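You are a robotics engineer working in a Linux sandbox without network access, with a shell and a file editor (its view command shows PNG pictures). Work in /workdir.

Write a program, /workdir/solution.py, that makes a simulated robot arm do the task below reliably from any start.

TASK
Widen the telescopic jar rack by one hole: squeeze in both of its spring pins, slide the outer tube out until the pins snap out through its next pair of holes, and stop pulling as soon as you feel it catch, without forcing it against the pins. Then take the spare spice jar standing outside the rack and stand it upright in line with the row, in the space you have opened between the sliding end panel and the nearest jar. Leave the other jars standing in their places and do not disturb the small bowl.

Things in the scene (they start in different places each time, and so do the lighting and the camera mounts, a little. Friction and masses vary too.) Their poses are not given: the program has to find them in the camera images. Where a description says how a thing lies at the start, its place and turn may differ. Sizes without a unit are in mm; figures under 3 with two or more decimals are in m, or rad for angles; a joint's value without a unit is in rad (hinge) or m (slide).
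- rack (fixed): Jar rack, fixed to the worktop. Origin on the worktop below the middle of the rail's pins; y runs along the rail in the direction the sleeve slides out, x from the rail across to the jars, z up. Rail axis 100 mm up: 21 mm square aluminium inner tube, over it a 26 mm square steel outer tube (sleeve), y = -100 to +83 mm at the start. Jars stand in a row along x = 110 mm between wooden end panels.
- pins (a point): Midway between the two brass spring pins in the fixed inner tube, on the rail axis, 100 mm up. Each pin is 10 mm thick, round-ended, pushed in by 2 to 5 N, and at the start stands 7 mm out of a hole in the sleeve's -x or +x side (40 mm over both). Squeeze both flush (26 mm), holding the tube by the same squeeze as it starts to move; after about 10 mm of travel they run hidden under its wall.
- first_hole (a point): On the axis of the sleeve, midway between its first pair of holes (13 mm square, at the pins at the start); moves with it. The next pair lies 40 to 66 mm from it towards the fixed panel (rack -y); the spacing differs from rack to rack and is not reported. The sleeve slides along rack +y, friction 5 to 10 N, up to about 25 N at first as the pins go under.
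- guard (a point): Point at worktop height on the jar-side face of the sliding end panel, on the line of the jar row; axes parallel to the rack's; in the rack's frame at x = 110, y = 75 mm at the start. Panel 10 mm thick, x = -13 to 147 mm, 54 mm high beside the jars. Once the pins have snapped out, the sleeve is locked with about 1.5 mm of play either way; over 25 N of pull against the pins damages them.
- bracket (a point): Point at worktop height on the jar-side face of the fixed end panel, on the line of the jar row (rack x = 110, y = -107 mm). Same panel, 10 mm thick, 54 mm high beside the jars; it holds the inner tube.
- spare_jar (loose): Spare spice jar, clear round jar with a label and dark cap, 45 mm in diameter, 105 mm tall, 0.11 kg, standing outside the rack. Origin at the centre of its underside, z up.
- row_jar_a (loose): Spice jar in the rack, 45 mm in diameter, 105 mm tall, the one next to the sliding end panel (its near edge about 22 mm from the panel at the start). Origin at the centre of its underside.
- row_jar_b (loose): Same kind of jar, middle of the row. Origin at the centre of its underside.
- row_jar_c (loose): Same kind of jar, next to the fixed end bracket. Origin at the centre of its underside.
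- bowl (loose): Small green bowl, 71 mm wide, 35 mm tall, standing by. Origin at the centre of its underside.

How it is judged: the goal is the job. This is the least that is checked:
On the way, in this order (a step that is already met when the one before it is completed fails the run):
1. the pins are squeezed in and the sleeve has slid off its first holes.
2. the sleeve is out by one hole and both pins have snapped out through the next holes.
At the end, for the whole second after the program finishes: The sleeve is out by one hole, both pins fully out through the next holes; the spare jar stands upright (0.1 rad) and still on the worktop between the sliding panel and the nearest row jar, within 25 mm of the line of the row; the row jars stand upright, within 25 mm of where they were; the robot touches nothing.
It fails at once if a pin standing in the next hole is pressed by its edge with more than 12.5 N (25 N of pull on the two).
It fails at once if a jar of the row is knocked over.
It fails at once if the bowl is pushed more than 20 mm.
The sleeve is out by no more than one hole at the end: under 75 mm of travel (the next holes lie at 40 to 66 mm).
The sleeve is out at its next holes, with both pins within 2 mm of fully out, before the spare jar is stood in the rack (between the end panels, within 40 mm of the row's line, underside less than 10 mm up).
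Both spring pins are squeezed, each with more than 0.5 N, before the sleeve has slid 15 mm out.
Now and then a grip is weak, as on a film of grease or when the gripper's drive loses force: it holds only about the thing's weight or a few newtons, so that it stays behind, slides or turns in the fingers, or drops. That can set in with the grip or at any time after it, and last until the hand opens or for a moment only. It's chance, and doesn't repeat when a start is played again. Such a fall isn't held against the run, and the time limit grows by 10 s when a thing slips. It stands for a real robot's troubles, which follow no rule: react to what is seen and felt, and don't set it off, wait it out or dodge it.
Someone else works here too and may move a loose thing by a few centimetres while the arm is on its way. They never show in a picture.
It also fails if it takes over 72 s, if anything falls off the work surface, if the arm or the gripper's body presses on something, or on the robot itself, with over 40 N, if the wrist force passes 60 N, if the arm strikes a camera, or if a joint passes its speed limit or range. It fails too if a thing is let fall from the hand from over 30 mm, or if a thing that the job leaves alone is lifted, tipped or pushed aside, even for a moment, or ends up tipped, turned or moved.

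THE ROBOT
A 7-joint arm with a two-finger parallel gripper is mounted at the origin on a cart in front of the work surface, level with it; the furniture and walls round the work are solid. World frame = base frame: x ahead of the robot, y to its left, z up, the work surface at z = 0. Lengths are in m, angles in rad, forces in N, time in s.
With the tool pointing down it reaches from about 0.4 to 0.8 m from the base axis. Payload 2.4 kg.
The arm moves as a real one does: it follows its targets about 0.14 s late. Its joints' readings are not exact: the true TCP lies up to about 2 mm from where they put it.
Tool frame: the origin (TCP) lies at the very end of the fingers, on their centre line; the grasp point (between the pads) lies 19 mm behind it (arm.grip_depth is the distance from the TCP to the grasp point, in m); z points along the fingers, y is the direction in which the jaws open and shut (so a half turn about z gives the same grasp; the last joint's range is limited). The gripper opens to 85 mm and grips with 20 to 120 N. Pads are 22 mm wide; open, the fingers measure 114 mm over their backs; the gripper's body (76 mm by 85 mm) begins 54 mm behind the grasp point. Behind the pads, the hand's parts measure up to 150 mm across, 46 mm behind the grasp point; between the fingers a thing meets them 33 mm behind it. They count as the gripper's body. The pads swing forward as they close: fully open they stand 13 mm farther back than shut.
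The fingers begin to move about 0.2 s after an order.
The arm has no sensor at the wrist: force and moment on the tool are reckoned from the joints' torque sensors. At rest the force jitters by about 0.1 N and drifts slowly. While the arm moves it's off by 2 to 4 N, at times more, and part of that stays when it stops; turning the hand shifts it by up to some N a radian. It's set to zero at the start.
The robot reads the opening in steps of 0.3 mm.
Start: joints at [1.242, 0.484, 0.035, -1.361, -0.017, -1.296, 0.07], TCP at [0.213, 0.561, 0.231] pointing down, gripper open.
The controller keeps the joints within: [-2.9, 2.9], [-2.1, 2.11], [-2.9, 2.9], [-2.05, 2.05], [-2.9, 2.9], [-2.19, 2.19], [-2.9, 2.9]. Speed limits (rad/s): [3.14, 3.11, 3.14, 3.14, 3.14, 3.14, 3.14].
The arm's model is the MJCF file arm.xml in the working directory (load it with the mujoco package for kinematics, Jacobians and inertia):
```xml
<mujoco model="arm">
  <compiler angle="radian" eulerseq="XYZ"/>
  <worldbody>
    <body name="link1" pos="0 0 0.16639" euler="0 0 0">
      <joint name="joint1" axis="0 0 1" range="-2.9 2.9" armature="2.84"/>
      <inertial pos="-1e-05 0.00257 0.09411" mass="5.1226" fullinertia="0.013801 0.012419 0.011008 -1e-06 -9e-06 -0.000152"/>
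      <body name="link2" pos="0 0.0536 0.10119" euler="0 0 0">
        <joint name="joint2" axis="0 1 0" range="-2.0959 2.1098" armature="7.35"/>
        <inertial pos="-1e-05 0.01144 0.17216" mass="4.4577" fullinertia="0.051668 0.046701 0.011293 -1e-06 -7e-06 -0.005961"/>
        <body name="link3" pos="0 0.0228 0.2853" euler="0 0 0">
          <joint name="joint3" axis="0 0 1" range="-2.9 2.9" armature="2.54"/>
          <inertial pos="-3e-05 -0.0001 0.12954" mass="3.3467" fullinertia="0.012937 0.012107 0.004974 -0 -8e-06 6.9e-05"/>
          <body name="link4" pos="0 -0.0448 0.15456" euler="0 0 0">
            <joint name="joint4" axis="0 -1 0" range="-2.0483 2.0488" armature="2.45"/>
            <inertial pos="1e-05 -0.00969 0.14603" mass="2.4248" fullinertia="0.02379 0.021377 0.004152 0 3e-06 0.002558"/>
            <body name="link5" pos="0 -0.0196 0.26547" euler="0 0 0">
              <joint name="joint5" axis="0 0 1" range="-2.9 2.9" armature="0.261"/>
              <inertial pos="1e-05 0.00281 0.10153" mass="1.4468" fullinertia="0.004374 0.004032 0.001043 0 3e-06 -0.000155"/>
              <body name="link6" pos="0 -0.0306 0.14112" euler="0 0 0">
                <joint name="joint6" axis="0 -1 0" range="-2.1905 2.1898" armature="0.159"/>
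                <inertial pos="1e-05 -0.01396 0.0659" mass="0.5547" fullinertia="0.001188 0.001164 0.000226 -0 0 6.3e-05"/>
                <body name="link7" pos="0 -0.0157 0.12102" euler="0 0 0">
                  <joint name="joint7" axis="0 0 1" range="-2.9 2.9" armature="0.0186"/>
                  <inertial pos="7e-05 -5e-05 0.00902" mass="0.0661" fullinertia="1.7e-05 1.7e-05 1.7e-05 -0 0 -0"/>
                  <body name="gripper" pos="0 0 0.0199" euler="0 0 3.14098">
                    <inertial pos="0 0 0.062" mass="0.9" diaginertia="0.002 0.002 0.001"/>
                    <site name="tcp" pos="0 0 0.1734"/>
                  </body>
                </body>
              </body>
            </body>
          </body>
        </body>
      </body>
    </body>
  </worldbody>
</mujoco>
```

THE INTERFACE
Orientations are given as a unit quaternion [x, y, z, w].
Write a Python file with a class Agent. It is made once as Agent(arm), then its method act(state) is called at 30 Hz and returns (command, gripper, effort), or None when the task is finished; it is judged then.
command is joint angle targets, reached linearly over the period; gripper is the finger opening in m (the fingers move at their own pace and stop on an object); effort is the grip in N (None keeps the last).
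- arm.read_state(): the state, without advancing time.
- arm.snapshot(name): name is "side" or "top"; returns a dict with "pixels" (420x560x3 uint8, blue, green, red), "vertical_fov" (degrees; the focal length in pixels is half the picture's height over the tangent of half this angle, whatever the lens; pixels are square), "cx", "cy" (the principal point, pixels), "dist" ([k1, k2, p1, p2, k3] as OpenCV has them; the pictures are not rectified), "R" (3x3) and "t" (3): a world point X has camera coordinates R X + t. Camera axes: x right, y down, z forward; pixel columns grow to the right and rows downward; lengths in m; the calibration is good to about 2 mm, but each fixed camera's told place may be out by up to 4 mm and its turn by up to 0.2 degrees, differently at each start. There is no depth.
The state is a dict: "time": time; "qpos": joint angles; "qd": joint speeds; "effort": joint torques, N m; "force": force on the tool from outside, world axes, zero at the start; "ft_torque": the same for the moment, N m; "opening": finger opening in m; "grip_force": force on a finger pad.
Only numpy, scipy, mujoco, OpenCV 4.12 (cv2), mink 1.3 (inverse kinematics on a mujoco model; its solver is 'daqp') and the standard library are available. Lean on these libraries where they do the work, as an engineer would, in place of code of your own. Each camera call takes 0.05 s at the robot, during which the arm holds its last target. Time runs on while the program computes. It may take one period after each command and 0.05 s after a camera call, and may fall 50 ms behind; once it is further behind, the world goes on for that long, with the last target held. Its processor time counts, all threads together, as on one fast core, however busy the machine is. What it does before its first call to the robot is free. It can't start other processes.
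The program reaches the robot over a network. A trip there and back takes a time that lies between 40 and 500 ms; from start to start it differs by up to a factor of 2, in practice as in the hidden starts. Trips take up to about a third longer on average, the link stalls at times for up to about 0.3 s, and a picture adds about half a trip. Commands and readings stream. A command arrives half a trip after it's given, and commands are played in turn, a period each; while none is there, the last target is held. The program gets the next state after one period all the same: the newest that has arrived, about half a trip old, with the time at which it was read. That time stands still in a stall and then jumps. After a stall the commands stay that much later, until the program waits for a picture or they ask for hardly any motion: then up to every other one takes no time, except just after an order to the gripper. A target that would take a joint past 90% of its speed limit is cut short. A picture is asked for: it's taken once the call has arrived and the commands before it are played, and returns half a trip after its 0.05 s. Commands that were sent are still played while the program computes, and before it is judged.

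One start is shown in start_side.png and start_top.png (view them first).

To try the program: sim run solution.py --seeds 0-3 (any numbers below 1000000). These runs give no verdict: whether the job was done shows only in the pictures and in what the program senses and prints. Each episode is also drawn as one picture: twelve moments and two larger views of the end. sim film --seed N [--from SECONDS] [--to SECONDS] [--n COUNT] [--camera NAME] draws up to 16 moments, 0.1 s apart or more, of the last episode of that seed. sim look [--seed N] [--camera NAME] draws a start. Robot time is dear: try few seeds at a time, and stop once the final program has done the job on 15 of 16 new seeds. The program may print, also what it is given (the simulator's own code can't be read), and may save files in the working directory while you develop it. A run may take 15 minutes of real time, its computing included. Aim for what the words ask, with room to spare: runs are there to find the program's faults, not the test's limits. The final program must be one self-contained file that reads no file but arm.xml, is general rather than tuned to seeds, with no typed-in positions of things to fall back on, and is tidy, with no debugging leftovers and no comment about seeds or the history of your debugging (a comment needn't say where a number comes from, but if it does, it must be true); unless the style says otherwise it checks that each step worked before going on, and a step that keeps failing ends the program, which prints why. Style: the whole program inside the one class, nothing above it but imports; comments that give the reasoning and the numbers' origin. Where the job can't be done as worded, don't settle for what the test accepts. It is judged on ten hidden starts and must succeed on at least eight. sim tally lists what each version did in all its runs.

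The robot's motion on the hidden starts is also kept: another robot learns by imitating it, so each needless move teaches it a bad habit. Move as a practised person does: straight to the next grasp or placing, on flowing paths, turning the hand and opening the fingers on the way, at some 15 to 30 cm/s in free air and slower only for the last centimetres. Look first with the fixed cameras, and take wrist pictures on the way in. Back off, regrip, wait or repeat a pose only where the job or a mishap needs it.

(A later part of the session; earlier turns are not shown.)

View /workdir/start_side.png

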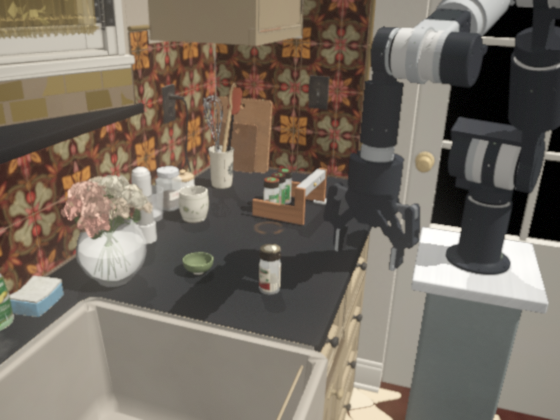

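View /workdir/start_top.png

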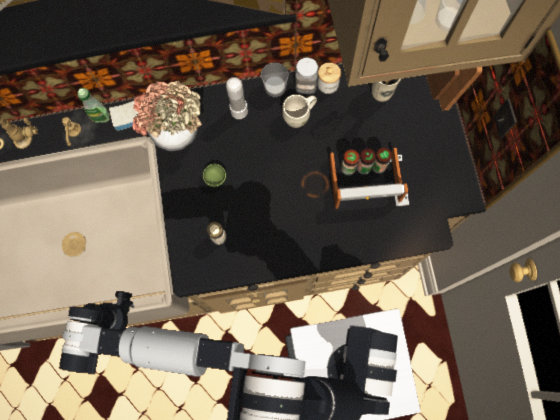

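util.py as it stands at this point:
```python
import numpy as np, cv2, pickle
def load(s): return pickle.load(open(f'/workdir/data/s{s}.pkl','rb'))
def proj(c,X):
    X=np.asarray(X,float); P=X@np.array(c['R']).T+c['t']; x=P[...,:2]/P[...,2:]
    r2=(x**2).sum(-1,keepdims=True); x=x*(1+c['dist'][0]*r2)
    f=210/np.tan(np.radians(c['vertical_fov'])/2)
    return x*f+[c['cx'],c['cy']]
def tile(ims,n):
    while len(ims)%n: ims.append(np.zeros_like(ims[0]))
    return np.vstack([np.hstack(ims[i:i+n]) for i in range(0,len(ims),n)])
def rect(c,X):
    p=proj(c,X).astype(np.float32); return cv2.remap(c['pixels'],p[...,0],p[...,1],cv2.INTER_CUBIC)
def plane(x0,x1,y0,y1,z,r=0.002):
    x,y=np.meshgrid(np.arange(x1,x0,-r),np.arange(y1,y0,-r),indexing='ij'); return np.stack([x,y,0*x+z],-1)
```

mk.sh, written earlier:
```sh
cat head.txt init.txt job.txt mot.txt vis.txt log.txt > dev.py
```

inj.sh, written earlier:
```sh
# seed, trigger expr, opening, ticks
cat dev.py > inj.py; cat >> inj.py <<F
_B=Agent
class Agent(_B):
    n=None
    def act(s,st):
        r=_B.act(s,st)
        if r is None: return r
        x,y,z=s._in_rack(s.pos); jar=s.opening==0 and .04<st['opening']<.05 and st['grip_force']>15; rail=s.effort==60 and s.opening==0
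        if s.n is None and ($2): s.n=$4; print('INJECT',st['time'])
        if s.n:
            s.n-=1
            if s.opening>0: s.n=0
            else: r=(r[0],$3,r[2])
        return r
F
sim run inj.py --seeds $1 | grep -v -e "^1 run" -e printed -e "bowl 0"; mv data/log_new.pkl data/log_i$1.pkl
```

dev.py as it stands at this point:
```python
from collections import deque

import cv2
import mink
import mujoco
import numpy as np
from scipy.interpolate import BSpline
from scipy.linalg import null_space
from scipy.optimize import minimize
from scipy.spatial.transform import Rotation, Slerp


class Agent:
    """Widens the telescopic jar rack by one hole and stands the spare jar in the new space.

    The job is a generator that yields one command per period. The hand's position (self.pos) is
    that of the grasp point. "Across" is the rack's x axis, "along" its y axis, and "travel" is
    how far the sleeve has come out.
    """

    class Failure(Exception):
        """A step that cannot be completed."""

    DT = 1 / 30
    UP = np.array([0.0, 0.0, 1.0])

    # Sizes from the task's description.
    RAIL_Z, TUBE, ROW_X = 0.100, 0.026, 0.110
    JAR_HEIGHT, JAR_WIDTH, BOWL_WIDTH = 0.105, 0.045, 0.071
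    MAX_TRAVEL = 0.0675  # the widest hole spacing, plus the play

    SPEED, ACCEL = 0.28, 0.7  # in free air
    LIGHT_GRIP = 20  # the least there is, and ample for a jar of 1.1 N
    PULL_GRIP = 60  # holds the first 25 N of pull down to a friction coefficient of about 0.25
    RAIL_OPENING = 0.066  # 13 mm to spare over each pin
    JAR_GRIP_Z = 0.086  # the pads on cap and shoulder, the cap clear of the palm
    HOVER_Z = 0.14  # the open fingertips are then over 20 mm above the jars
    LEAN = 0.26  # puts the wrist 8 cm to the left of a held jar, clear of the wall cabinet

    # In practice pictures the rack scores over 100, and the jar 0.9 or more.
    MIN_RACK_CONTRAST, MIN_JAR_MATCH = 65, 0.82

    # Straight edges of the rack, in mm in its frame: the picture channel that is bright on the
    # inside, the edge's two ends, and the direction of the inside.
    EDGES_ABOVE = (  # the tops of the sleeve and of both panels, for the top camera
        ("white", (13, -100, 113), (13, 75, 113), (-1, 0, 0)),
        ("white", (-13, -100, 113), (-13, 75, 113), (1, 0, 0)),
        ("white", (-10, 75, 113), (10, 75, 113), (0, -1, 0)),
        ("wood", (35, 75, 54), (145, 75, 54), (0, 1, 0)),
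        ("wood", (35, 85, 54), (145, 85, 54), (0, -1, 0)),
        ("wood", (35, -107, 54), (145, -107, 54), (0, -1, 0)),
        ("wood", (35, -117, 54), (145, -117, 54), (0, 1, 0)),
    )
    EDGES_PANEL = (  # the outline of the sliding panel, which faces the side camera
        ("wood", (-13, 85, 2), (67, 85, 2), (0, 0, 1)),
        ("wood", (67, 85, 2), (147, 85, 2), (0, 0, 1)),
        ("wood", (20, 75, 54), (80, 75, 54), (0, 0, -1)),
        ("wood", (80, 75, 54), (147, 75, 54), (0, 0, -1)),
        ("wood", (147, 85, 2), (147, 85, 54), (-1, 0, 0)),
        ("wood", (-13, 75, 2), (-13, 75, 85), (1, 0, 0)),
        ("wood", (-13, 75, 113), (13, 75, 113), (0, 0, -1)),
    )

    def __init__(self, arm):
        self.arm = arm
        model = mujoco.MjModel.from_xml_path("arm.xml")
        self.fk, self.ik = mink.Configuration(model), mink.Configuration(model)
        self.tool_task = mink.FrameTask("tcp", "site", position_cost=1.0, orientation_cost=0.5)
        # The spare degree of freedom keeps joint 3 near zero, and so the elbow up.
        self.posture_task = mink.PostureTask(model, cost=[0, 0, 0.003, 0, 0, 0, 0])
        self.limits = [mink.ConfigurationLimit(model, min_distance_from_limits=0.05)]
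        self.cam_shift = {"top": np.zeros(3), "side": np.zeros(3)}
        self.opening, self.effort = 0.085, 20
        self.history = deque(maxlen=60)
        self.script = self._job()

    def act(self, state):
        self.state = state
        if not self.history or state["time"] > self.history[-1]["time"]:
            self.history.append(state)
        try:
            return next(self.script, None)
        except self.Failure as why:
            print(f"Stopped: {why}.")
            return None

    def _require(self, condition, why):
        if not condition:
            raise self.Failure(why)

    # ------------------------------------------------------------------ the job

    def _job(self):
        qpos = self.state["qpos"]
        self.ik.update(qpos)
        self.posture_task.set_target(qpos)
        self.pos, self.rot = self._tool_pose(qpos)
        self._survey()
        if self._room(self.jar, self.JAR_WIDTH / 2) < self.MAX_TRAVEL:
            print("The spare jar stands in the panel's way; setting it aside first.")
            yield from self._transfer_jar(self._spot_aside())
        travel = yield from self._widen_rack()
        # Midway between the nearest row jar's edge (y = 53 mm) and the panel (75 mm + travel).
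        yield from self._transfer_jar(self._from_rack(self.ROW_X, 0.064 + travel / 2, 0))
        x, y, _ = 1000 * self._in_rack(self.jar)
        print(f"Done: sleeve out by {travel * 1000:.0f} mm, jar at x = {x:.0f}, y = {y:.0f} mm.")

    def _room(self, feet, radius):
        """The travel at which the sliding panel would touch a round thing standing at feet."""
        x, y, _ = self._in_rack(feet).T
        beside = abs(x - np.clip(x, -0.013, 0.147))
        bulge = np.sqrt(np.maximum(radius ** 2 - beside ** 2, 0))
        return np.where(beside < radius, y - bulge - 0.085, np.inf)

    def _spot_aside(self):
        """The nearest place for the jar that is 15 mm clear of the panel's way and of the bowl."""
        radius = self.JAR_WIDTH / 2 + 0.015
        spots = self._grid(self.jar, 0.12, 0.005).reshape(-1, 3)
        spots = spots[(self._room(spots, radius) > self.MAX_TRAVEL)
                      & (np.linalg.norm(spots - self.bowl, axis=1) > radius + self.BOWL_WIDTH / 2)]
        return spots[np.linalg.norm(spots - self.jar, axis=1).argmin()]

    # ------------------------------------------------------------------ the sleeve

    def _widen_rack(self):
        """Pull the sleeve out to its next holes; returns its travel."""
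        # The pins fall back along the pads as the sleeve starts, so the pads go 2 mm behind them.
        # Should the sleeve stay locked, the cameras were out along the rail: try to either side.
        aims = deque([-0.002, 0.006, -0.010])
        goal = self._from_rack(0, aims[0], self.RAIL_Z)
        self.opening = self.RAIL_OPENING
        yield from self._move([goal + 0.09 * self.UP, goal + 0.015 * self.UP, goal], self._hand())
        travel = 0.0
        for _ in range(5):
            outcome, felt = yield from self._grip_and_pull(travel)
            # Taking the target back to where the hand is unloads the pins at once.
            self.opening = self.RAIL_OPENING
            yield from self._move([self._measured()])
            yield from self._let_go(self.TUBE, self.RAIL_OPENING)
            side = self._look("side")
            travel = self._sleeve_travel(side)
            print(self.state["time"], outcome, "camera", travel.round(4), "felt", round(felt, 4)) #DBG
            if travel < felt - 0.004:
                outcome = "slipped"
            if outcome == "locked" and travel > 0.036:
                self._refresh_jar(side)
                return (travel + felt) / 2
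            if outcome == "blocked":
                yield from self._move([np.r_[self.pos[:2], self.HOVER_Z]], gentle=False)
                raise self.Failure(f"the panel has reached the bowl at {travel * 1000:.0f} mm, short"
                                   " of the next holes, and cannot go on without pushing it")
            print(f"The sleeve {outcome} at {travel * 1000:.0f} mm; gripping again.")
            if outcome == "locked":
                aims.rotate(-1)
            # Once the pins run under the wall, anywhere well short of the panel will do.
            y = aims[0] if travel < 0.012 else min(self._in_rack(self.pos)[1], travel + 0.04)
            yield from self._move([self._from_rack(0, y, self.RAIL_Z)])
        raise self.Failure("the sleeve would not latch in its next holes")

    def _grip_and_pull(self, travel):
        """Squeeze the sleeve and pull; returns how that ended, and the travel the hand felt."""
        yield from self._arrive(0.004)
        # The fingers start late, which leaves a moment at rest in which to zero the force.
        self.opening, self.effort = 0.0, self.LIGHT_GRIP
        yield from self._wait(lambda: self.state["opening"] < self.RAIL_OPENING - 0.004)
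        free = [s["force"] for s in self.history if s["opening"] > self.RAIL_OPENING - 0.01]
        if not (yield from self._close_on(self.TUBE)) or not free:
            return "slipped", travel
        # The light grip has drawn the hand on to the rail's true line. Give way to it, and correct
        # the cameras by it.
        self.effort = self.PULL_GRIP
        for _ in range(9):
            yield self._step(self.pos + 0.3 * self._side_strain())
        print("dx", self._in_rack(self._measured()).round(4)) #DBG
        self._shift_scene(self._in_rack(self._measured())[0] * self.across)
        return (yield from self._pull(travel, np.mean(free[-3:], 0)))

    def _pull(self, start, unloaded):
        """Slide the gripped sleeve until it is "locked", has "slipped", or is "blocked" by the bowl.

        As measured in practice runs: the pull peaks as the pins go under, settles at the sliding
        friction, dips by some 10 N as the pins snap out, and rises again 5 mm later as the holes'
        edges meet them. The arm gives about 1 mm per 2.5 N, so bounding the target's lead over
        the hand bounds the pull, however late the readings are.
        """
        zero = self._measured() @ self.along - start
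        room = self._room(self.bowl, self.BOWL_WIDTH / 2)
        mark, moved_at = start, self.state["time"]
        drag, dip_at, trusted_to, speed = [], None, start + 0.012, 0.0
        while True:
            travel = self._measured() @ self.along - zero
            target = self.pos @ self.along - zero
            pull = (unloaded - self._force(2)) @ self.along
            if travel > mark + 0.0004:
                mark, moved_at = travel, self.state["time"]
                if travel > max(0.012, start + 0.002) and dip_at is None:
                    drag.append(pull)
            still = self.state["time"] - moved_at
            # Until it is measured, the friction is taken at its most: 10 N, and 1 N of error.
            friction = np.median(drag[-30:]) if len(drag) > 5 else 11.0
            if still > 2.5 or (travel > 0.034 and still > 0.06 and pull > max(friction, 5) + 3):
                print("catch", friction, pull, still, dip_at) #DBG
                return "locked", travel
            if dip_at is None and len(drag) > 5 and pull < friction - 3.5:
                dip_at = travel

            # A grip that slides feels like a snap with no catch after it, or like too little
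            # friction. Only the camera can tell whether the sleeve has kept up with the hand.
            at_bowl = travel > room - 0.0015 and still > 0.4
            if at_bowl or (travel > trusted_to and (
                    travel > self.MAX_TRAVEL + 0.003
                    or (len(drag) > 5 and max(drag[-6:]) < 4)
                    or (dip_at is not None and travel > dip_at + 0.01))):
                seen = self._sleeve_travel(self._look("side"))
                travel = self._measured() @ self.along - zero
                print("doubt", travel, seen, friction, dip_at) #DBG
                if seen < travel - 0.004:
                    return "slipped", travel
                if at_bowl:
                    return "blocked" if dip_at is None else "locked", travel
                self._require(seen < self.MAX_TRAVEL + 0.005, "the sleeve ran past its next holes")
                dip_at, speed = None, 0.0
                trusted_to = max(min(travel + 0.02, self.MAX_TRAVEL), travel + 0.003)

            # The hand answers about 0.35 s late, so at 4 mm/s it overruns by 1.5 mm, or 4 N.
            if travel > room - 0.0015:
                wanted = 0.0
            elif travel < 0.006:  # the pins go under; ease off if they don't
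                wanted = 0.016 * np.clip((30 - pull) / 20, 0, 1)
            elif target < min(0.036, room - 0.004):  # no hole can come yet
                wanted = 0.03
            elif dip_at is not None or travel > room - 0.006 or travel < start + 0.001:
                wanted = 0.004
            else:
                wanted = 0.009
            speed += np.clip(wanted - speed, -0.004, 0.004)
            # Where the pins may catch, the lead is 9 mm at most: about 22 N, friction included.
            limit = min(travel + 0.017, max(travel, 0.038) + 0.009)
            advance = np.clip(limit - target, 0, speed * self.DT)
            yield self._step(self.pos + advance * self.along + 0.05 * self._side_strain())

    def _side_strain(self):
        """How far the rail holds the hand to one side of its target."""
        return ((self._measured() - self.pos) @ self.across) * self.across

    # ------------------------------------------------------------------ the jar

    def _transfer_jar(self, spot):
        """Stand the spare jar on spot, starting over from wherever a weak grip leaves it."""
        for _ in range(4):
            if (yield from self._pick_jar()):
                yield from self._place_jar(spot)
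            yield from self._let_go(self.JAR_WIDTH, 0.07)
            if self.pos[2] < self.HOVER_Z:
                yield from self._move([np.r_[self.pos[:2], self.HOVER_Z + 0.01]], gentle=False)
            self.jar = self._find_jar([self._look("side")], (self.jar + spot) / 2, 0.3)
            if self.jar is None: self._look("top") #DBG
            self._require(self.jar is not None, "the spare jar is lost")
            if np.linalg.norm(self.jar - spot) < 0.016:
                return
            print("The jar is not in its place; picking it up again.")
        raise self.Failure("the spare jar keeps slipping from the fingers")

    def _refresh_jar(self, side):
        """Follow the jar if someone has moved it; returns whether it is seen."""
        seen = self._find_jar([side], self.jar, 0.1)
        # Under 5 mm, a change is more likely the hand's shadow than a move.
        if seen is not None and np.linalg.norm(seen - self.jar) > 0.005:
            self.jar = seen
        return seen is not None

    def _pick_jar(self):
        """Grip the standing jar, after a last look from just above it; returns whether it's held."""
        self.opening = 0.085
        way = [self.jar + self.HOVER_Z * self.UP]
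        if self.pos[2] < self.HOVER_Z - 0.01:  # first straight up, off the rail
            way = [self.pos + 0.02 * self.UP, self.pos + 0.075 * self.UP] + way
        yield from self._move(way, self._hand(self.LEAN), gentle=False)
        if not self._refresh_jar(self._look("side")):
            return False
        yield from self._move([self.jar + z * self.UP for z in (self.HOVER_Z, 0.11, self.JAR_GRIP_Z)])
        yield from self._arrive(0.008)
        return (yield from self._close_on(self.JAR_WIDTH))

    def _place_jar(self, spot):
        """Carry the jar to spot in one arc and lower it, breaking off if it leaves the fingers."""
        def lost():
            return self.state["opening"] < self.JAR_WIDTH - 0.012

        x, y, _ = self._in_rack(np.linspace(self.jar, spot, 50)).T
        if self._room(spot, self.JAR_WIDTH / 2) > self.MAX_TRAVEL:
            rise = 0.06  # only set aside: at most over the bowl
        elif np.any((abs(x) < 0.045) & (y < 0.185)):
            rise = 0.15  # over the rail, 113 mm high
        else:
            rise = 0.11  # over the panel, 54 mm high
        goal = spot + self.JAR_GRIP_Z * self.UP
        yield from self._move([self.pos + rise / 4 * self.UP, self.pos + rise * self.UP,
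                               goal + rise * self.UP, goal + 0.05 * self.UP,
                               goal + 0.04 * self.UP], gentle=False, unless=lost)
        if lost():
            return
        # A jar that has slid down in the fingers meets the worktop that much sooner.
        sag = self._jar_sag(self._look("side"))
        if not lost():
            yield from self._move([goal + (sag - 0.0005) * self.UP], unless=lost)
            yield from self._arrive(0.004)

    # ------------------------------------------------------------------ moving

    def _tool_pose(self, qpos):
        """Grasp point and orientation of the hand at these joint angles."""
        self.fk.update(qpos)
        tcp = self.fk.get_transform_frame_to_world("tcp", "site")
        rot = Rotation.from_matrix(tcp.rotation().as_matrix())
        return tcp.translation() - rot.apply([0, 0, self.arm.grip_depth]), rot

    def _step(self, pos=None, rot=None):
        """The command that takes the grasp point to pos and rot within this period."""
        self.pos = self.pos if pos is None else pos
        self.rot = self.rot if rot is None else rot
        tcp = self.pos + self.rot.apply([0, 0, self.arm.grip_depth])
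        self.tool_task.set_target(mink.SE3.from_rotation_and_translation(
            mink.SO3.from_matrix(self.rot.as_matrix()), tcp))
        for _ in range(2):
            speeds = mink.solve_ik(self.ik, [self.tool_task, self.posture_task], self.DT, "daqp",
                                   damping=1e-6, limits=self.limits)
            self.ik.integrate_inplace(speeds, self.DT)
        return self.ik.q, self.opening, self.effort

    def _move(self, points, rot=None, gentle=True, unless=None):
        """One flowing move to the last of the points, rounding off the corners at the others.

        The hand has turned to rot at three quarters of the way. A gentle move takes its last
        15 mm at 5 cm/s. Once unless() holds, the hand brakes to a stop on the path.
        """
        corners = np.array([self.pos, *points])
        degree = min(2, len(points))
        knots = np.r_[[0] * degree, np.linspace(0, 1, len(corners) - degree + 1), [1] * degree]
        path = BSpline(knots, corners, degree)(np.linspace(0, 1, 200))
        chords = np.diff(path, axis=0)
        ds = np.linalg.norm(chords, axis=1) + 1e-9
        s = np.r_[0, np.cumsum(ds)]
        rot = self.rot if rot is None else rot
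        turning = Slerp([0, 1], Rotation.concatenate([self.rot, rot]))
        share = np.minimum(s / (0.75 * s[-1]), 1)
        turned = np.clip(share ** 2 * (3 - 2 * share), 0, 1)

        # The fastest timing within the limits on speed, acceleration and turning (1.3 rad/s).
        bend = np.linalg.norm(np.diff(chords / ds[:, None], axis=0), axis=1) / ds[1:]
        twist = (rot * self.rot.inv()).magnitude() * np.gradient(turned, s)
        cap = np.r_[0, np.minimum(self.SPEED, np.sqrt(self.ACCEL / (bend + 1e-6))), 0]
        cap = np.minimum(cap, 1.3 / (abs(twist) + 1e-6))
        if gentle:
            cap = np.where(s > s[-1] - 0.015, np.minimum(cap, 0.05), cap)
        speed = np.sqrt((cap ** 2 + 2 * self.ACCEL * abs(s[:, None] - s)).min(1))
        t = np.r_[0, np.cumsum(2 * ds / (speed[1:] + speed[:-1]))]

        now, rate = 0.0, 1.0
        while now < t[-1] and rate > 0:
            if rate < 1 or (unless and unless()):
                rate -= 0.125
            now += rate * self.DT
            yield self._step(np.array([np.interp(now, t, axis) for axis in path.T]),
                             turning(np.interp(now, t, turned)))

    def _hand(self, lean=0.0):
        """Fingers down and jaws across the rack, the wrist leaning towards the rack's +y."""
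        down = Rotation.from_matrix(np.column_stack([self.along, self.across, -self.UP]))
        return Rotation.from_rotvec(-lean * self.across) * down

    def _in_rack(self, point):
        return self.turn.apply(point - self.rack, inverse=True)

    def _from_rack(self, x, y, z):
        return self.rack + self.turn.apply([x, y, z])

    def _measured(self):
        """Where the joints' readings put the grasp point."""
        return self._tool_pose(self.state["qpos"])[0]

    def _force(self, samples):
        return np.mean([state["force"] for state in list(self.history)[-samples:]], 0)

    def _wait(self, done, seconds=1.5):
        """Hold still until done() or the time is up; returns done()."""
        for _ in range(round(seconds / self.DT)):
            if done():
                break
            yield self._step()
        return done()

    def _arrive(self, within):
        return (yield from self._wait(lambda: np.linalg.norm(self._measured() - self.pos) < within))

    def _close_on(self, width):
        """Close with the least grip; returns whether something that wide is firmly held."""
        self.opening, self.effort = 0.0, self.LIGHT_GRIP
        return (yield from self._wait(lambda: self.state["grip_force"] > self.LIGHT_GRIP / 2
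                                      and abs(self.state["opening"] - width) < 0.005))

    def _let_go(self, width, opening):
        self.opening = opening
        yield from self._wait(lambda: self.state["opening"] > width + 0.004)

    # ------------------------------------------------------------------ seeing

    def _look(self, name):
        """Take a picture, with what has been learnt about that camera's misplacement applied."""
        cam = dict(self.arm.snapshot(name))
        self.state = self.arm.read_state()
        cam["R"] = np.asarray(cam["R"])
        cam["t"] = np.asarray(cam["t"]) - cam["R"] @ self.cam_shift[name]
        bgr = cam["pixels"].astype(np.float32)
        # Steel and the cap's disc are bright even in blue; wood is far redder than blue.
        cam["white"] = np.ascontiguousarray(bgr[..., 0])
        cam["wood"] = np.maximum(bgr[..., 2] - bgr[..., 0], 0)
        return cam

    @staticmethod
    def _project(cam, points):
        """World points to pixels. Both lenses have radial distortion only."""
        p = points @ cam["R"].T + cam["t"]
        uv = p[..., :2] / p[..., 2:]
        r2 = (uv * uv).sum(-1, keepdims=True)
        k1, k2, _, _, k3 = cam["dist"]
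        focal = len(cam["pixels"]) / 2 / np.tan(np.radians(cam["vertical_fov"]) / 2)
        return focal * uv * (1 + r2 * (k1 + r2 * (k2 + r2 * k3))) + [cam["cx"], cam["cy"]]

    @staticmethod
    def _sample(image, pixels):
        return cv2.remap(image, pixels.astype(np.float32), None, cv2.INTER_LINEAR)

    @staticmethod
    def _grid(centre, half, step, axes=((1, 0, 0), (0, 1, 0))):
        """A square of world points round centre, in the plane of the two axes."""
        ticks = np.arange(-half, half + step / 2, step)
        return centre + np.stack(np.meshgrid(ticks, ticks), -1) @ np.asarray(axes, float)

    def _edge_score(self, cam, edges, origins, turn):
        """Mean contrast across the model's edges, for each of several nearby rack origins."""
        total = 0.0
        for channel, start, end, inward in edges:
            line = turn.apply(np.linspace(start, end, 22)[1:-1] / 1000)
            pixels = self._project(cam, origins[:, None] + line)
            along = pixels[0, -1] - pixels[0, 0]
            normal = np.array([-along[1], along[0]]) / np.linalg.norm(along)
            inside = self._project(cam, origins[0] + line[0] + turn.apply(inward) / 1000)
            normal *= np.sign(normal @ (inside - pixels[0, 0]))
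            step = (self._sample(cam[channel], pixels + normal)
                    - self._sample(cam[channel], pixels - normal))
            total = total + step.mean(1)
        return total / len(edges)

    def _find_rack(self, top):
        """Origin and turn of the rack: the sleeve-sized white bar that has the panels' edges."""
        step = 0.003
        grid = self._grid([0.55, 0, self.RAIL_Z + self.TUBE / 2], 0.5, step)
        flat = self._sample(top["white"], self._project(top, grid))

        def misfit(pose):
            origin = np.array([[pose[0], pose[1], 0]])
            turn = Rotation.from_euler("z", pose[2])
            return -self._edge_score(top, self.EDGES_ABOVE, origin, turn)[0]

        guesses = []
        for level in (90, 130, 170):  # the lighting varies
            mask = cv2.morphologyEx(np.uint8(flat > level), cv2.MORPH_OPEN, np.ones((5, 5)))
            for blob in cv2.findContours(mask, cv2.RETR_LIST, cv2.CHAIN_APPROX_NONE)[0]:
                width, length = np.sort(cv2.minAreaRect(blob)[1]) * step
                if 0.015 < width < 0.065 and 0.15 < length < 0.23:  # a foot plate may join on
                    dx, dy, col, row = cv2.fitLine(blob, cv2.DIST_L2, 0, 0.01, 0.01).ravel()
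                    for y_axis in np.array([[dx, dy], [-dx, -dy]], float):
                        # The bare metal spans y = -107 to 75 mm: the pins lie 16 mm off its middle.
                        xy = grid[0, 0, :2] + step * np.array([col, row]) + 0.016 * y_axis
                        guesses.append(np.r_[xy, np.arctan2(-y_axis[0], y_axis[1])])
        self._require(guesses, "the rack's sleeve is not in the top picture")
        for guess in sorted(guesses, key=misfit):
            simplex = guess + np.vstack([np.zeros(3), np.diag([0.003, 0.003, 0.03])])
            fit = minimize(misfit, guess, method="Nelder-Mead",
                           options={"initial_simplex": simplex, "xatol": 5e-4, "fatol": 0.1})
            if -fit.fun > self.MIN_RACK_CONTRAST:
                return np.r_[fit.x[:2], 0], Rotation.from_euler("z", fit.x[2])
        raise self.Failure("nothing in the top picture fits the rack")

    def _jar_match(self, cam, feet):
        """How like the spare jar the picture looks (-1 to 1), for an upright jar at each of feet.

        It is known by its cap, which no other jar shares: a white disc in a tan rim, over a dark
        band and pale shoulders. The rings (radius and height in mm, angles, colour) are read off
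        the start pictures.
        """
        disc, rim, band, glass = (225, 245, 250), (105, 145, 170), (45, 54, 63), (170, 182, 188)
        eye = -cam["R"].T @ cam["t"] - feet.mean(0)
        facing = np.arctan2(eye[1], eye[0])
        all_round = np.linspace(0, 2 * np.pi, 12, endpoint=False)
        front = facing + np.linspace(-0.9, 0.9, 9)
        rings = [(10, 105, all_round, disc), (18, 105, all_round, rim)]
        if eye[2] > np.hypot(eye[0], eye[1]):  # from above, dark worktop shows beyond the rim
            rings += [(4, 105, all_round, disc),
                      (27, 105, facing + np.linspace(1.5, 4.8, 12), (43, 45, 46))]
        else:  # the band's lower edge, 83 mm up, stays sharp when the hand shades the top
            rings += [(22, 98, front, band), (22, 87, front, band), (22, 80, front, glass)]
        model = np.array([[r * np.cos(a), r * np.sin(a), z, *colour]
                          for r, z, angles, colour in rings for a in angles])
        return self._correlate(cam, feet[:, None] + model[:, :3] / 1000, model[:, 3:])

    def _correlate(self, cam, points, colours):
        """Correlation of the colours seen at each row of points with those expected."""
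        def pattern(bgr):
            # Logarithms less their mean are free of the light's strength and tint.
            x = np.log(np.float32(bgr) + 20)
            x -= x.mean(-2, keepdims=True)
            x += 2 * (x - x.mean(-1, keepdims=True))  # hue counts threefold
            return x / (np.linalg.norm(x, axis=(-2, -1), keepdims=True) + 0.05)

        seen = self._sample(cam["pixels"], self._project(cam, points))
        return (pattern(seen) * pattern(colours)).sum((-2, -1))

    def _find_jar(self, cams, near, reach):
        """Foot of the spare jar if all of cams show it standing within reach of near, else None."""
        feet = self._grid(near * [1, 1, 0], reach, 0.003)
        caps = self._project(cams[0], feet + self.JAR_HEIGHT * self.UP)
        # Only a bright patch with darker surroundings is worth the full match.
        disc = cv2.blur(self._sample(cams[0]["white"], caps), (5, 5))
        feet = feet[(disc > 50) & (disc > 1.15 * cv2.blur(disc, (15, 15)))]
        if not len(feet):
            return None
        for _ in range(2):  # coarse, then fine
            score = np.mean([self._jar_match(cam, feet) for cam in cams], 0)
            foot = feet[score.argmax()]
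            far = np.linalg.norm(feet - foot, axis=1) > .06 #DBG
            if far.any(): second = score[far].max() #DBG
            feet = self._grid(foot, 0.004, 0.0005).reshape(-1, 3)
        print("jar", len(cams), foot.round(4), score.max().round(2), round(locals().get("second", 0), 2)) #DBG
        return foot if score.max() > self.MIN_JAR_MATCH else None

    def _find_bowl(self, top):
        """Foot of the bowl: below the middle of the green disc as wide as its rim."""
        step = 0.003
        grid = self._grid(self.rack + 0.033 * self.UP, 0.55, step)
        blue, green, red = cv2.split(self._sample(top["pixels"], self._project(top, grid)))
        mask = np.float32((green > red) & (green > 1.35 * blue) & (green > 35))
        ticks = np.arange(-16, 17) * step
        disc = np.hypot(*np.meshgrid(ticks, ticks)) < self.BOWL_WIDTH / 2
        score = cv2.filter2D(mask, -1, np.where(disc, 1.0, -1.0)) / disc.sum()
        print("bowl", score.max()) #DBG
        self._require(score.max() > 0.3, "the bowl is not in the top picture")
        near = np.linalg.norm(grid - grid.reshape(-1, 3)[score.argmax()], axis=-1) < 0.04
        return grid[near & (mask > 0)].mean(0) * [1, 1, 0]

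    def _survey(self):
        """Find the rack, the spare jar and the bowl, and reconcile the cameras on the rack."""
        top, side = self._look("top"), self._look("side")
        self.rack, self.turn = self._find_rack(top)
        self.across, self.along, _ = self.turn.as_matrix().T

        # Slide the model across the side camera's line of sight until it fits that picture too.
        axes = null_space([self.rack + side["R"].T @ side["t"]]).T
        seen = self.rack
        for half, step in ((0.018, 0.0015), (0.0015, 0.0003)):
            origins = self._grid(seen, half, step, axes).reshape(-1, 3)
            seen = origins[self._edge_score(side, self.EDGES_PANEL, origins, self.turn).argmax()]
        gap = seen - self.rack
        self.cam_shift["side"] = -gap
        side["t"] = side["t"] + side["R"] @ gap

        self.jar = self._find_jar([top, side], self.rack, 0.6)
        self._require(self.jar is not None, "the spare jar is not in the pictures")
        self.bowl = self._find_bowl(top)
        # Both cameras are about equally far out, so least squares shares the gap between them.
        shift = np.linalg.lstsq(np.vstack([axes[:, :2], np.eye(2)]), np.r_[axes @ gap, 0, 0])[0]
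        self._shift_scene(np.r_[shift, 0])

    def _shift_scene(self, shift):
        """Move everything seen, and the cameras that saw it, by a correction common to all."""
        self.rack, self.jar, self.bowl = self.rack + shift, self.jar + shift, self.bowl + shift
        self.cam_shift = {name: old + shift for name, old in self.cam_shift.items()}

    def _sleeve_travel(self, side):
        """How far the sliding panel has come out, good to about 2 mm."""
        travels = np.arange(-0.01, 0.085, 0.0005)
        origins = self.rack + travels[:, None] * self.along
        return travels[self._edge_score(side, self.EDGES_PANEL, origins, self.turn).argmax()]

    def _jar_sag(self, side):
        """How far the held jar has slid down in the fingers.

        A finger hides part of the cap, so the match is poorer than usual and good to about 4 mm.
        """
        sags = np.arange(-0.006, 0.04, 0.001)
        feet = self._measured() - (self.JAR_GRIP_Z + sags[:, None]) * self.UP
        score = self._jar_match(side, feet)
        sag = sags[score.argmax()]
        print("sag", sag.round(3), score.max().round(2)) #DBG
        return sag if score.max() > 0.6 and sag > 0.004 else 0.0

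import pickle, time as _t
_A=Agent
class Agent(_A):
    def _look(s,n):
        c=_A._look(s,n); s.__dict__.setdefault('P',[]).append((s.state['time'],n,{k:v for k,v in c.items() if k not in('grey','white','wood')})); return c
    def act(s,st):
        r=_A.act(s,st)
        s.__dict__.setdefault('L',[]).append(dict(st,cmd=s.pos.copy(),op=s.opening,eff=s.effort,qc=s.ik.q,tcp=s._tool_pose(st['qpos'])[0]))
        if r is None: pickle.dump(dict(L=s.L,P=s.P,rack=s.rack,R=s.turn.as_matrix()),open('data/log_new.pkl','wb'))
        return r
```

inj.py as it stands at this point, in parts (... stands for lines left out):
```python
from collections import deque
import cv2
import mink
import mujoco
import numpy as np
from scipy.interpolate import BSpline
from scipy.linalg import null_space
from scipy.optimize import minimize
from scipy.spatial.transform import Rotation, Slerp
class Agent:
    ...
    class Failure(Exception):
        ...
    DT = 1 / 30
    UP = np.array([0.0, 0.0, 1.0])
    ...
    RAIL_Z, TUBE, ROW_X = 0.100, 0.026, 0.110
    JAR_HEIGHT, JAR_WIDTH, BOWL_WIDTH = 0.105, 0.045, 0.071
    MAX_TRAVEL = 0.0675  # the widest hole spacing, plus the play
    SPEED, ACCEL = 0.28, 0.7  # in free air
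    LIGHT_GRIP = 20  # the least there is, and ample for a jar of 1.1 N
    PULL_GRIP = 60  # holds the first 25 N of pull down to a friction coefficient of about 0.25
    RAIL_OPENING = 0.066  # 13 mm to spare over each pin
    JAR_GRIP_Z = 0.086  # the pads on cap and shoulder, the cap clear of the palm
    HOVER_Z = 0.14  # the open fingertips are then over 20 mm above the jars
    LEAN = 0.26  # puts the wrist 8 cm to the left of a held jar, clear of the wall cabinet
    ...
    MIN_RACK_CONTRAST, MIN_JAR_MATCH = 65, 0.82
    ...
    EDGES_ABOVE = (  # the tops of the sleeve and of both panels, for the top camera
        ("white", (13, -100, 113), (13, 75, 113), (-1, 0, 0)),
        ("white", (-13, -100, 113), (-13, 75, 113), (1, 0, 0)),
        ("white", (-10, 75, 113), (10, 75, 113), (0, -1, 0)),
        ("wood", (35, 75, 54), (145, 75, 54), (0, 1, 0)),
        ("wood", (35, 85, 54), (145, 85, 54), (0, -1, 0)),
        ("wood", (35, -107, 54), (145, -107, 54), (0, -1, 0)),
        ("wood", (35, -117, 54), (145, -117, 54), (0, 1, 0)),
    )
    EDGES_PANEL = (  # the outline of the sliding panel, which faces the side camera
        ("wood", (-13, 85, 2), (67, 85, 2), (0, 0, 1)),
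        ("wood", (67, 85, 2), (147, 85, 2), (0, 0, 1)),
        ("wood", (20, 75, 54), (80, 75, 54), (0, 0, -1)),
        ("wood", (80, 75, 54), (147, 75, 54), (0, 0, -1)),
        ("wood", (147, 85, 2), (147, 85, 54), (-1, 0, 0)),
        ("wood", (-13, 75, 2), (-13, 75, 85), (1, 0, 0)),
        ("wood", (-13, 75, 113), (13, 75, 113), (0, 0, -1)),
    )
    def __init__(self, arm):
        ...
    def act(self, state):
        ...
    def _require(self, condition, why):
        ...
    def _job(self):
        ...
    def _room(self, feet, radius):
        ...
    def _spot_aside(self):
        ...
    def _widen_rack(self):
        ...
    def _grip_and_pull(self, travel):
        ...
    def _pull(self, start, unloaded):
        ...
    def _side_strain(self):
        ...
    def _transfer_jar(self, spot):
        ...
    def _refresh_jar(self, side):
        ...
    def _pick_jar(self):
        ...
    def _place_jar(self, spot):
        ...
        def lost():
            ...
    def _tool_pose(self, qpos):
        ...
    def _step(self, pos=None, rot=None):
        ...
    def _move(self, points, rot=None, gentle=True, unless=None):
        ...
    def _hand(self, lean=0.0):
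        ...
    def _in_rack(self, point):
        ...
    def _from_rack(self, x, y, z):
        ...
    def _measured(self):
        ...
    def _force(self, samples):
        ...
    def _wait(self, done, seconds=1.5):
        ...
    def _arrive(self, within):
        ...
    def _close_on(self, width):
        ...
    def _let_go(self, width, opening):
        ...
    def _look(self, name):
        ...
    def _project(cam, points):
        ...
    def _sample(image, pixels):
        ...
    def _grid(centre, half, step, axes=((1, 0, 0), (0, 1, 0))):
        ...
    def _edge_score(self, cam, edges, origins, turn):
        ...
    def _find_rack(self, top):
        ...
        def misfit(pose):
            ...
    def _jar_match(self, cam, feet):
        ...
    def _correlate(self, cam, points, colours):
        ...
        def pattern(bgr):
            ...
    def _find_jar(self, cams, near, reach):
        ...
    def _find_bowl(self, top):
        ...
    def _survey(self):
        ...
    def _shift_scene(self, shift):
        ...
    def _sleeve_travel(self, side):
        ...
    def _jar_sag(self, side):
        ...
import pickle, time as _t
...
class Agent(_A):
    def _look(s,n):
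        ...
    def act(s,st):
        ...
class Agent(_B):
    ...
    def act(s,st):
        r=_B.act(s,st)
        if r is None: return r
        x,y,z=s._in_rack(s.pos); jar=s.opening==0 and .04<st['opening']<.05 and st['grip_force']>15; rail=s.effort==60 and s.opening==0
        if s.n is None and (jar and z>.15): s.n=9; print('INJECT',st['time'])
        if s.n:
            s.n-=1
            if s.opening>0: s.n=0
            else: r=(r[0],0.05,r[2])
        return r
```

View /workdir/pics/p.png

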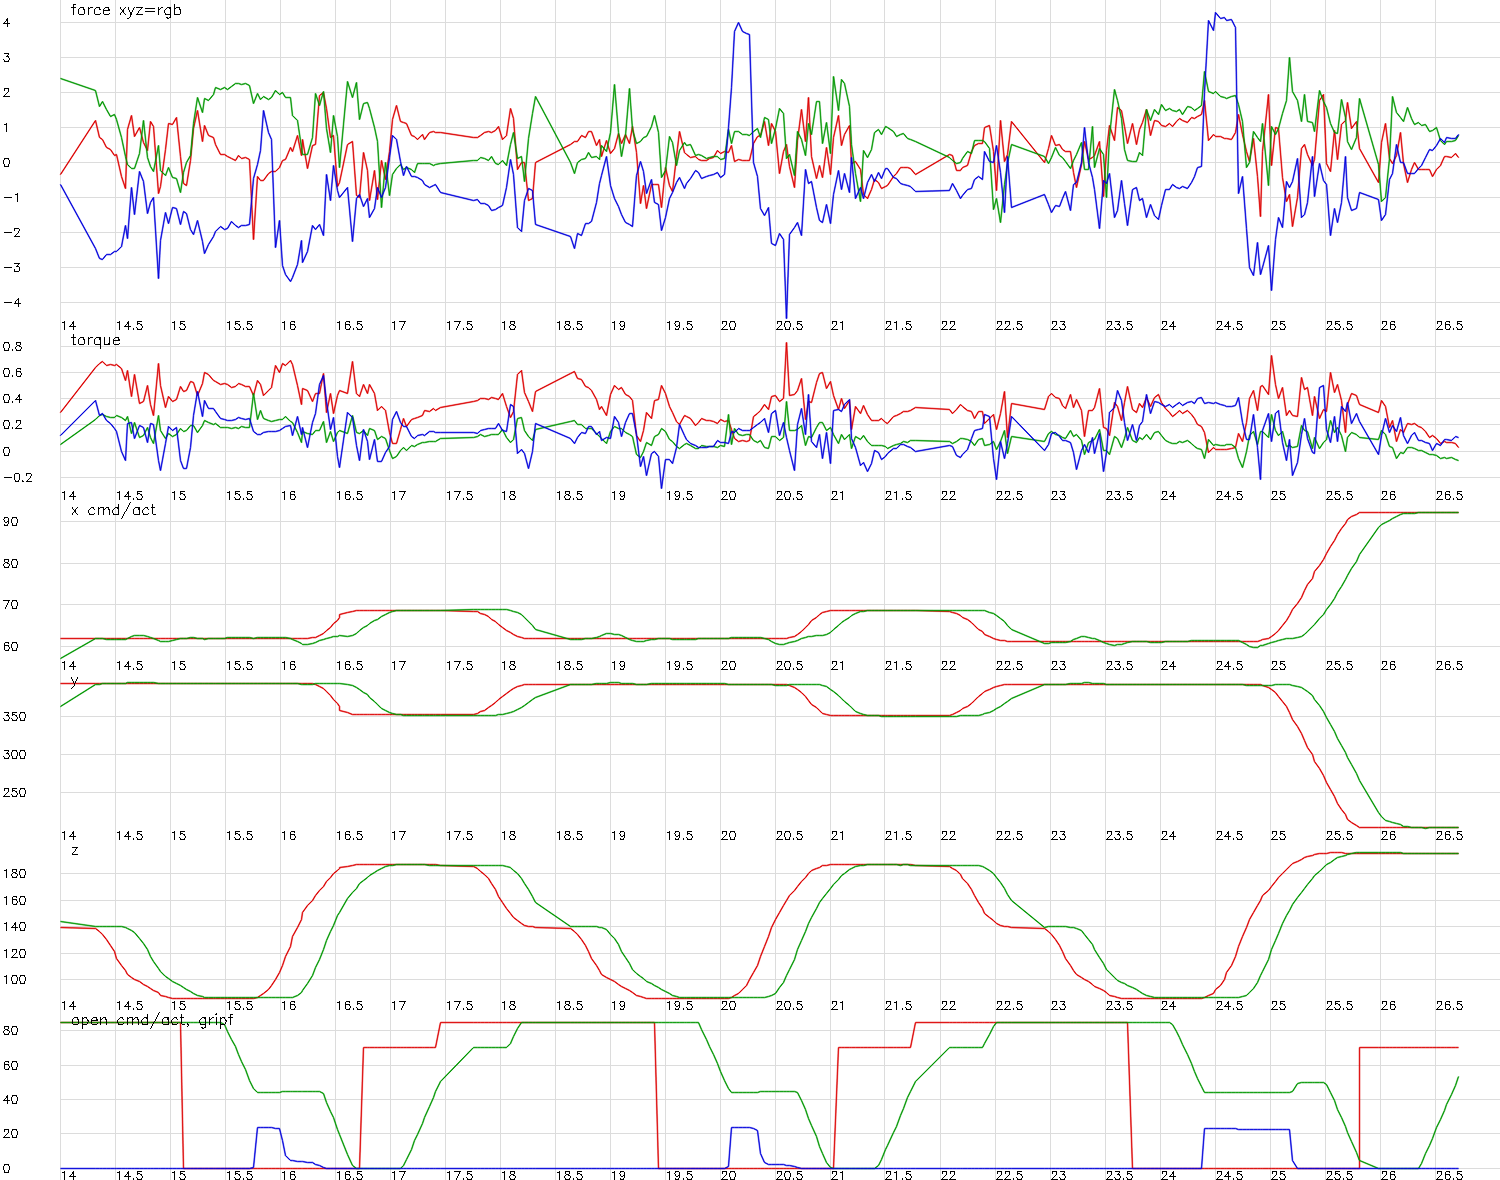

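```bash
cd /workdir; python - <<'E'
def sub(f,*pairs):
    t=open(f).read()
    for a,b in pairs:
        assert t.count(a)==1,(f,a,t.count(a)); t=t.replace(a,b)
    open(f,'w').write(t)
def cut(f,a,b,new):
    t=open(f).read(); i=t.index(a); j=t.index(b,i); open(f,'w').write(t[:i]+new+t[j:])
sub('head.txt',("Rotation, Slerp","Rotation"),
('''that of the grasp point. "Across" is the rack's x axis, "along" its y axis, and "travel" is
    how far the sleeve has come out.''','''that of the grasp point. Its orientation (self.angles) is the jaws' heading and a lean about
    their axis; a positive lean takes the wrist to the left of that heading. "Across" is the
    rack's x axis, "along" its y axis, and "travel" is how far the sleeve has come out.'''),
("    UP = np.array([0.0, 0.0, 1.0])\n","    UP = np.array([0.0, 0.0, 1.0])\n    HAND_DOWN = Rotation.from_matrix([[0, 1, 0], [1, 0, 0], [0, 0, -1]])  # jaws along world x\n"))
sub('init.txt',("limits=0.05","limits=0.03"))
cut('mot.txt','    def _tool_pose','        for _ in range(2):','''    def _step(self, pos=None, angles=None):
        """The command that takes the hand to pos and angles within this period."""
        self.pos = self.pos if pos is None else pos
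        self.angles = self.angles if angles is None else angles
        rot = Rotation.from_euler("ZX", self.angles * [1, -1]) * self.HAND_DOWN
        tcp = self.pos + rot.apply([0, 0, self.arm.grip_depth])
        self.tool_task.set_target(mink.SE3.from_rotation_and_translation(
            mink.SO3.from_matrix(rot.as_matrix()), tcp))
''')
cut('mot.txt','    def _hand(','    def _in_rack','')
sub('mot.txt',("points, rot=None","points, angles=None"),("turned to rot at","turned to angles at"),
('''        rot = self.rot if rot is None else rot
        turning = Slerp([0, 1], Rotation.concatenate([self.rot, rot]))
''','''        first = self.angles
        swing = np.zeros(2) if angles is None else angles - first
'''),("np.clip(share ** 2 * (3 - 2 * share), 0, 1)","share ** 2 * (3 - 2 * share)"),
("(rot * self.rot.inv()).magnitude()","np.linalg.norm(swing)"),("turning(np.interp(now, t, turned))","first + swing * np.interp(now, t, turned)"),
('''        return self._tool_pose(self.state["qpos"])[0]
''','''        return self._tcp().apply(np.array([0, 0, -self.arm.grip_depth]))
'''),("    def _measured(self):",'''    def _tcp(self):
        self.fk.update(self.state["qpos"])
        return self.fk.get_transform_frame_to_world("tcp", "site")

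    def _measured(self):'''))
sub('job.txt',("        self.pos, self.rot = self._tool_pose(qpos)\n","""        jaws = self._tcp().rotation().as_matrix()[:, 1]
        self.pos, self.angles = self._measured(), np.array([np.arctan2(jaws[1], jaws[0]), 0])
"""),
("        yield from self._move([goal + 0.09 * self.UP, goal + 0.015 * self.UP, goal], self._hand())\n",
"""        # A straight way could pass so near the base that the elbow folds to its limit.
        middle = (self.pos + goal + 0.09 * self.UP) / 2
        middle[:2] *= max(1, 0.47 / np.linalg.norm(middle[:2]))
        yield from self._move([middle, goal + 0.09 * self.UP, goal + 0.015 * self.UP, goal],
                              (self.yaw, 0))
"""),("self._hand(self.LEAN)","(self.yaw, self.LEAN)"),
('''        if self._room(self.jar, self.JAR_WIDTH / 2) < self.MAX_TRAVEL:
            print("The spare jar stands in the panel's way; setting it aside first.")
            yield from self._transfer_jar(self._spot_aside())
''','''        if not self._clear_of_panel(self.jar):
            print("The spare jar stands in the panel's way; setting it aside first.")
            yield from self._transfer_jar(self._spot_aside(), self._clear_of_panel)
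'''),
("        yield from self._transfer_jar(self._from_rack(self.ROW_X, 0.064 + travel / 2, 0))\n",
"""        slot = self._from_rack(self.ROW_X, 0.064 + travel / 2, 0)
        yield from self._transfer_jar(slot, lambda jar: np.linalg.norm(jar - slot) < 0.016)
"""),
("    def _spot_aside(self):","""    def _clear_of_panel(self, jar):
        return self._room(jar, self.JAR_WIDTH / 2) > self.MAX_TRAVEL

    def _spot_aside(self):"""),
("if self._room(spot, self.JAR_WIDTH / 2) > self.MAX_TRAVEL:","if self._clear_of_panel(spot):"))
cut('job.txt','    def _transfer_jar','    def _refresh_jar','''    def _transfer_jar(self, spot, good):
        """Stand the spare jar on spot, until it is seen somewhere good(), whatever befalls it."""
        for _ in range(5):
            stand = self.jar
            yield from self._hover_over_jar()
            if self._refresh_jar(self._look("side")):
                if good(self.jar):
                    return
                if (yield from self._grip_jar()):
                    yield from self._place_jar(spot)
                yield from self._let_go(self.JAR_WIDTH, 0.07)
                if self.pos[2] < self.HOVER_Z:
                    yield from self._move([np.r_[self.pos[:2], self.HOVER_Z + 0.01]], gentle=False)
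            self.jar = self._find_jar([self._look("side")], (stand + spot) / 2, 0.28)
            if self.jar is None:
                print("The jar is no longer standing; looking for it.")
                yield from self._right_jar(stand)
            elif good(self.jar):
                return
            else:
                print("The jar is not in its place; picking it up again.")
        raise self.Failure("the spare jar keeps slipping from the fingers")

''')
cut('job.txt','    def _pick_jar','    def _place_jar','''    def _hover_over_jar(self):
        self.opening = 0.085
        way = [self.jar + self.HOVER_Z * self.UP]
        if self.pos[2] < self.HOVER_Z - 0.01:  # first straight up, off the rail
            way = [self.pos + 0.02 * self.UP, self.pos + 0.075 * self.UP] + way
        yield from self._move(way, (self.yaw, self.LEAN), gentle=False)

    def _grip_jar(self):
        heights = self.HOVER_Z, 0.11, self.JAR_GRIP_Z
        yield from self._move([self.jar + z * self.UP for z in heights])
        yield from self._arrive(0.008)
        return (yield from self._close_on(self.JAR_WIDTH))

''')
open('job.txt','a').write('''    def _right_jar(self, stand):
        """Pick up the fallen jar by its cap and stand it where it stood before."""
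        # Over the rail, the arm no longer hides the jar's side of the worktop from above.
        yield from self._move([self._from_rack(0, 0, 0.18)], (self.yaw, 0), gentle=False)
        before = None
        for _ in range(15):  # it may still be rolling
            grasp, axis = self._find_fallen_jar(self._look("top"))
            if before is not None and np.linalg.norm(grasp - before) < 0.002:
                break
            before = grasp
        else:
            raise self.Failure("the fallen jar does not come to rest")
        fingers = grasp + np.outer([-0.035, 0.035], np.cross(self.UP, axis))
        hand = np.vstack([fingers, fingers + 0.05 * axis])
        self._require(np.all(self._room(hand, 0.015) > self._sleeve_travel(self._look("side")))
                      and np.all(np.linalg.norm(fingers - self.bowl, axis=1) > 0.055)
                      and 0.38 < np.linalg.norm(grasp + 0.17 * axis) < 0.8,
                      "the fallen jar lies where the hand cannot safely get at it")

        # The quarter turn is shared: the hand leans 0.6 rad over the cap to pick the jar up, and
        # by the rest the other way to stand it, wrist away from the rack. Of the two grasps half
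        # a turn apart, the first is taken unless it nears the ends of joint 7, whose middle is
        # at a heading a quarter turn to the right of the arm.
        middle = np.arctan2(grasp[1], grasp[0]) - np.pi / 2
        off = (np.arctan2(axis[1], axis[0]) + np.pi / 2 - middle + np.pi) % (2 * np.pi) - np.pi
        picking, standing = (middle + off, -0.6), (self.yaw, np.pi / 2 - 0.6)
        if abs(off) > 2.3:
            picking = middle + off - np.copysign(np.pi, off), 0.6
            standing = self.yaw - np.pi, 0.6 - np.pi / 2
        self.opening = 0.075
        yield from self._move([grasp + 0.18 * self.UP], picking, gentle=False)
        yield from self._move([grasp + 0.027 * self.UP])  # fingertips 7 mm above the worktop
        yield from self._arrive(0.004)
        self._require((yield from self._close_on(self.JAR_WIDTH)), "the fallen jar got away")
        yield from self._move([grasp + 0.12 * self.UP], gentle=False)
        yield from self._move([stand + 0.15 * self.UP], standing, gentle=False)

        # The grip's place along the jar is known to some 8 mm only, so feel for the worktop.
        yield from self._move([stand + (self.JAR_GRIP_Z + 0.012) * self.UP])
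        unloaded = self._force(5)[2]
        while self.pos[2] > self.JAR_GRIP_Z - 0.018 and self._force(1)[2] < unloaded + 5:
            yield self._step(self.pos - 0.01 * self.DT * self.UP)
        yield from self._let_go(self.JAR_WIDTH, 0.085)
        yield from self._move([stand + 0.17 * self.UP], gentle=False)
        self.jar = stand

''')
sub('vis.txt',('return np.r_[fit.x[:2], 0], Rotation.from_euler("z", fit.x[2])','return np.r_[fit.x[:2], 0], fit.x[2]'),
("Origin and turn of","Origin and yaw of"),
("        self.rack, self.turn = self._find_rack(top)\n","        self.first_top = top\n        self.rack, self.yaw = self._find_rack(top)\n        self.turn = Rotation.from_euler(\"z\", self.yaw)\n"),
("        if not len(feet):\n","""        x, y, _ = self._in_rack(feet).T
        feet = feet[(abs(x - self.ROW_X) > 0.04) | (y > 0.06)]  # and none in the old row
        if not len(feet):
"""),
("    def _find_bowl",'''    def _find_fallen_jar(self, top):
        """The point below the lying jar's grip, and its axis from bottom to cap.

        It shows as a pale 45 by 83 mm patch that wasn't there at the start, with the brown cap
        at one end.
        """
        step = 0.002
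        grid = self._grid(self._from_rack(0, 0.2, self.JAR_WIDTH / 2), 0.4, step)
        pixels = self._project(top, grid)
        pale = self._sample(top["white"], pixels) > 85
        new = self._sample(top["white"] - self.first_top["white"], pixels) > 40
        mask = cv2.morphologyEx(np.uint8(pale), cv2.MORPH_OPEN, np.ones((3, 3)))
        count, labels, stats, _ = cv2.connectedComponentsWithStats(mask)
        for label in np.flatnonzero(abs(stats[:, cv2.CC_STAT_AREA] - 900) < 450):
            blob = labels == label
            corners = cv2.boxPoints(cv2.minAreaRect(np.float32(1000 * grid[blob][:, :2]))) / 1000
            short, long = sorted(np.diff(corners[:3], axis=0), key=np.linalg.norm)
            width, length = np.linalg.norm(short), np.linalg.norm(long)
            if 0.035 < width < 0.058 and 0.07 < length < 0.105 and new[blob].mean() > 0.3:
                centre, axis = np.r_[corners.mean(0), 0], np.r_[long / length, 0]
                beyond = np.outer([1, -1], length / 2 + np.linspace(0.005, 0.015, 6))
                ends = centre + 0.03 * self.UP + beyond[..., None] * axis
                brown = self._sample(top["wood"], self._project(top, ends))
                print("fallen", centre, axis, width, length, brown.round()) #DBG
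                ahead, behind = np.where(brown < 70, brown, 0).mean(1)  # the panels are redder
                axis *= 1 if ahead > behind else -1
                # The cap's edge, 83 mm from the bottom, is the patch's sharper end.
                return centre + (length / 2 + self.JAR_GRIP_Z - 0.083) * axis, axis
        raise self.Failure("the spare jar has fallen and cannot be seen")

    def _find_bowl'''),)
sub('vis.txt',("count, labels","_, labels"))
sub('log.txt',("s._tool_pose(st['qpos'])[0]","s._measured()"))
E
sh mk.sh
cat > t4.py <<'E'
from util import *
exec(open('dev.py').read())
a=_A(type('A',(),{'grip_depth':.0187})); q=np.array([1.242,.484,.035,-1.361,-.017,-1.296,.07])
for x in (.44,.42,.41,.40):
    a.ik.update(q);a.posture_task.set_target(q);a.state={'qpos':q};a.pos=a._measured();a.angles=np.array([-.36,0])
    Q=np.array([c[0] for c in a._move([np.array([.36,.31,.22]),np.array([x,0,.19]),np.array([x,0,.115]),np.array([x,0,.1])],(0,0))])
    a.state={'qpos':Q[-1]}; print(x,Q[-1].round(2),(a._measured()-a.pos).round(4),(abs(np.diff(Q,axis=0)).max(0)*30).round(2))
E
python t4.py; sh inj.sh 26 "jar and z>.15" 0.05 9
```

```text
0.44 [ 0.05  0.34  0.03 -2.01 -0.02 -0.79 -1.48] [-0. -0.  0.] [0.65 0.32 0.   0.54 0.02 0.46 0.86]
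0.42 [ 0.23  0.35 -0.17 -2.02  0.08 -0.78 -1.56] [ 0. -0.  0.] [0.76 0.46 0.87 0.55 0.3  0.45 0.86]
0.41 [ 0.33  0.36 -0.29 -2.02  0.15 -0.78 -1.62] [ 0. -0.  0.] [0.74 0.5  0.87 0.55 0.39 0.46 0.86]
0.4 [ 0.44  0.39 -0.41 -2.02  0.22 -0.78 -1.67] [ 0.0001 -0.      0.    ] [0.71 0.55 0.85 0.55 0.51 0.45 0.86]
seed 26: stopped at 30.21 s: the arm or the gripper's body pressed on something with over 40 N (gripper body on sink_c1) (30.21 s, 0.34 s of it while the program computed)
  peaks (forces smoothed over 0.04 s; joint_speed as a share of its limit): {'wrist_N': 46.91, 'joint_speed': 0.9}
    jar 2 [0.4389 0.3108 0.    ] 0.97 0.7
    dx [ 0.0025 -0.0022  0.1008]
    catch 9.095344233350579 12.194593519028412 0.45839999999999925 0.05686158312009472
    12.0417 locked camera 0.062 felt 0.0628
    jar 1 [0.4416 0.3119 0.    ] 0.96 0.47
    jar 1 [0.4426 0.3114 0.    ] 0.93 0.52
    INJECT 16.3083
    jar 1 [ 0.3176 -0.0787  0.    ] 0.65 0.64
    The jar is no longer standing; looking for it.
    fallen [0.3762398  0.31833047 0.        ] [ 0.98639387 -0.16439927  0.        ] 0.045702882 0.08482986 [[ 0.  0.  0.  0.  0.  1.]
     [24. 24. 22. 20. 21. 23.]]
    fallen [0.37624305 0.31846994 0.        ] [ 0.9838699  -0.17888556  0.        ] 0.045973558 0.0847917 [[ 1.  1.  1.  0.  1.  1.]
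     [21. 22. 22. 19. 21. 23.]]
seed 26 drawn, picture: /workdir/pics/film_44_26.png
mv: cannot stat 'data/log_new.pkl': No such file or directory
```

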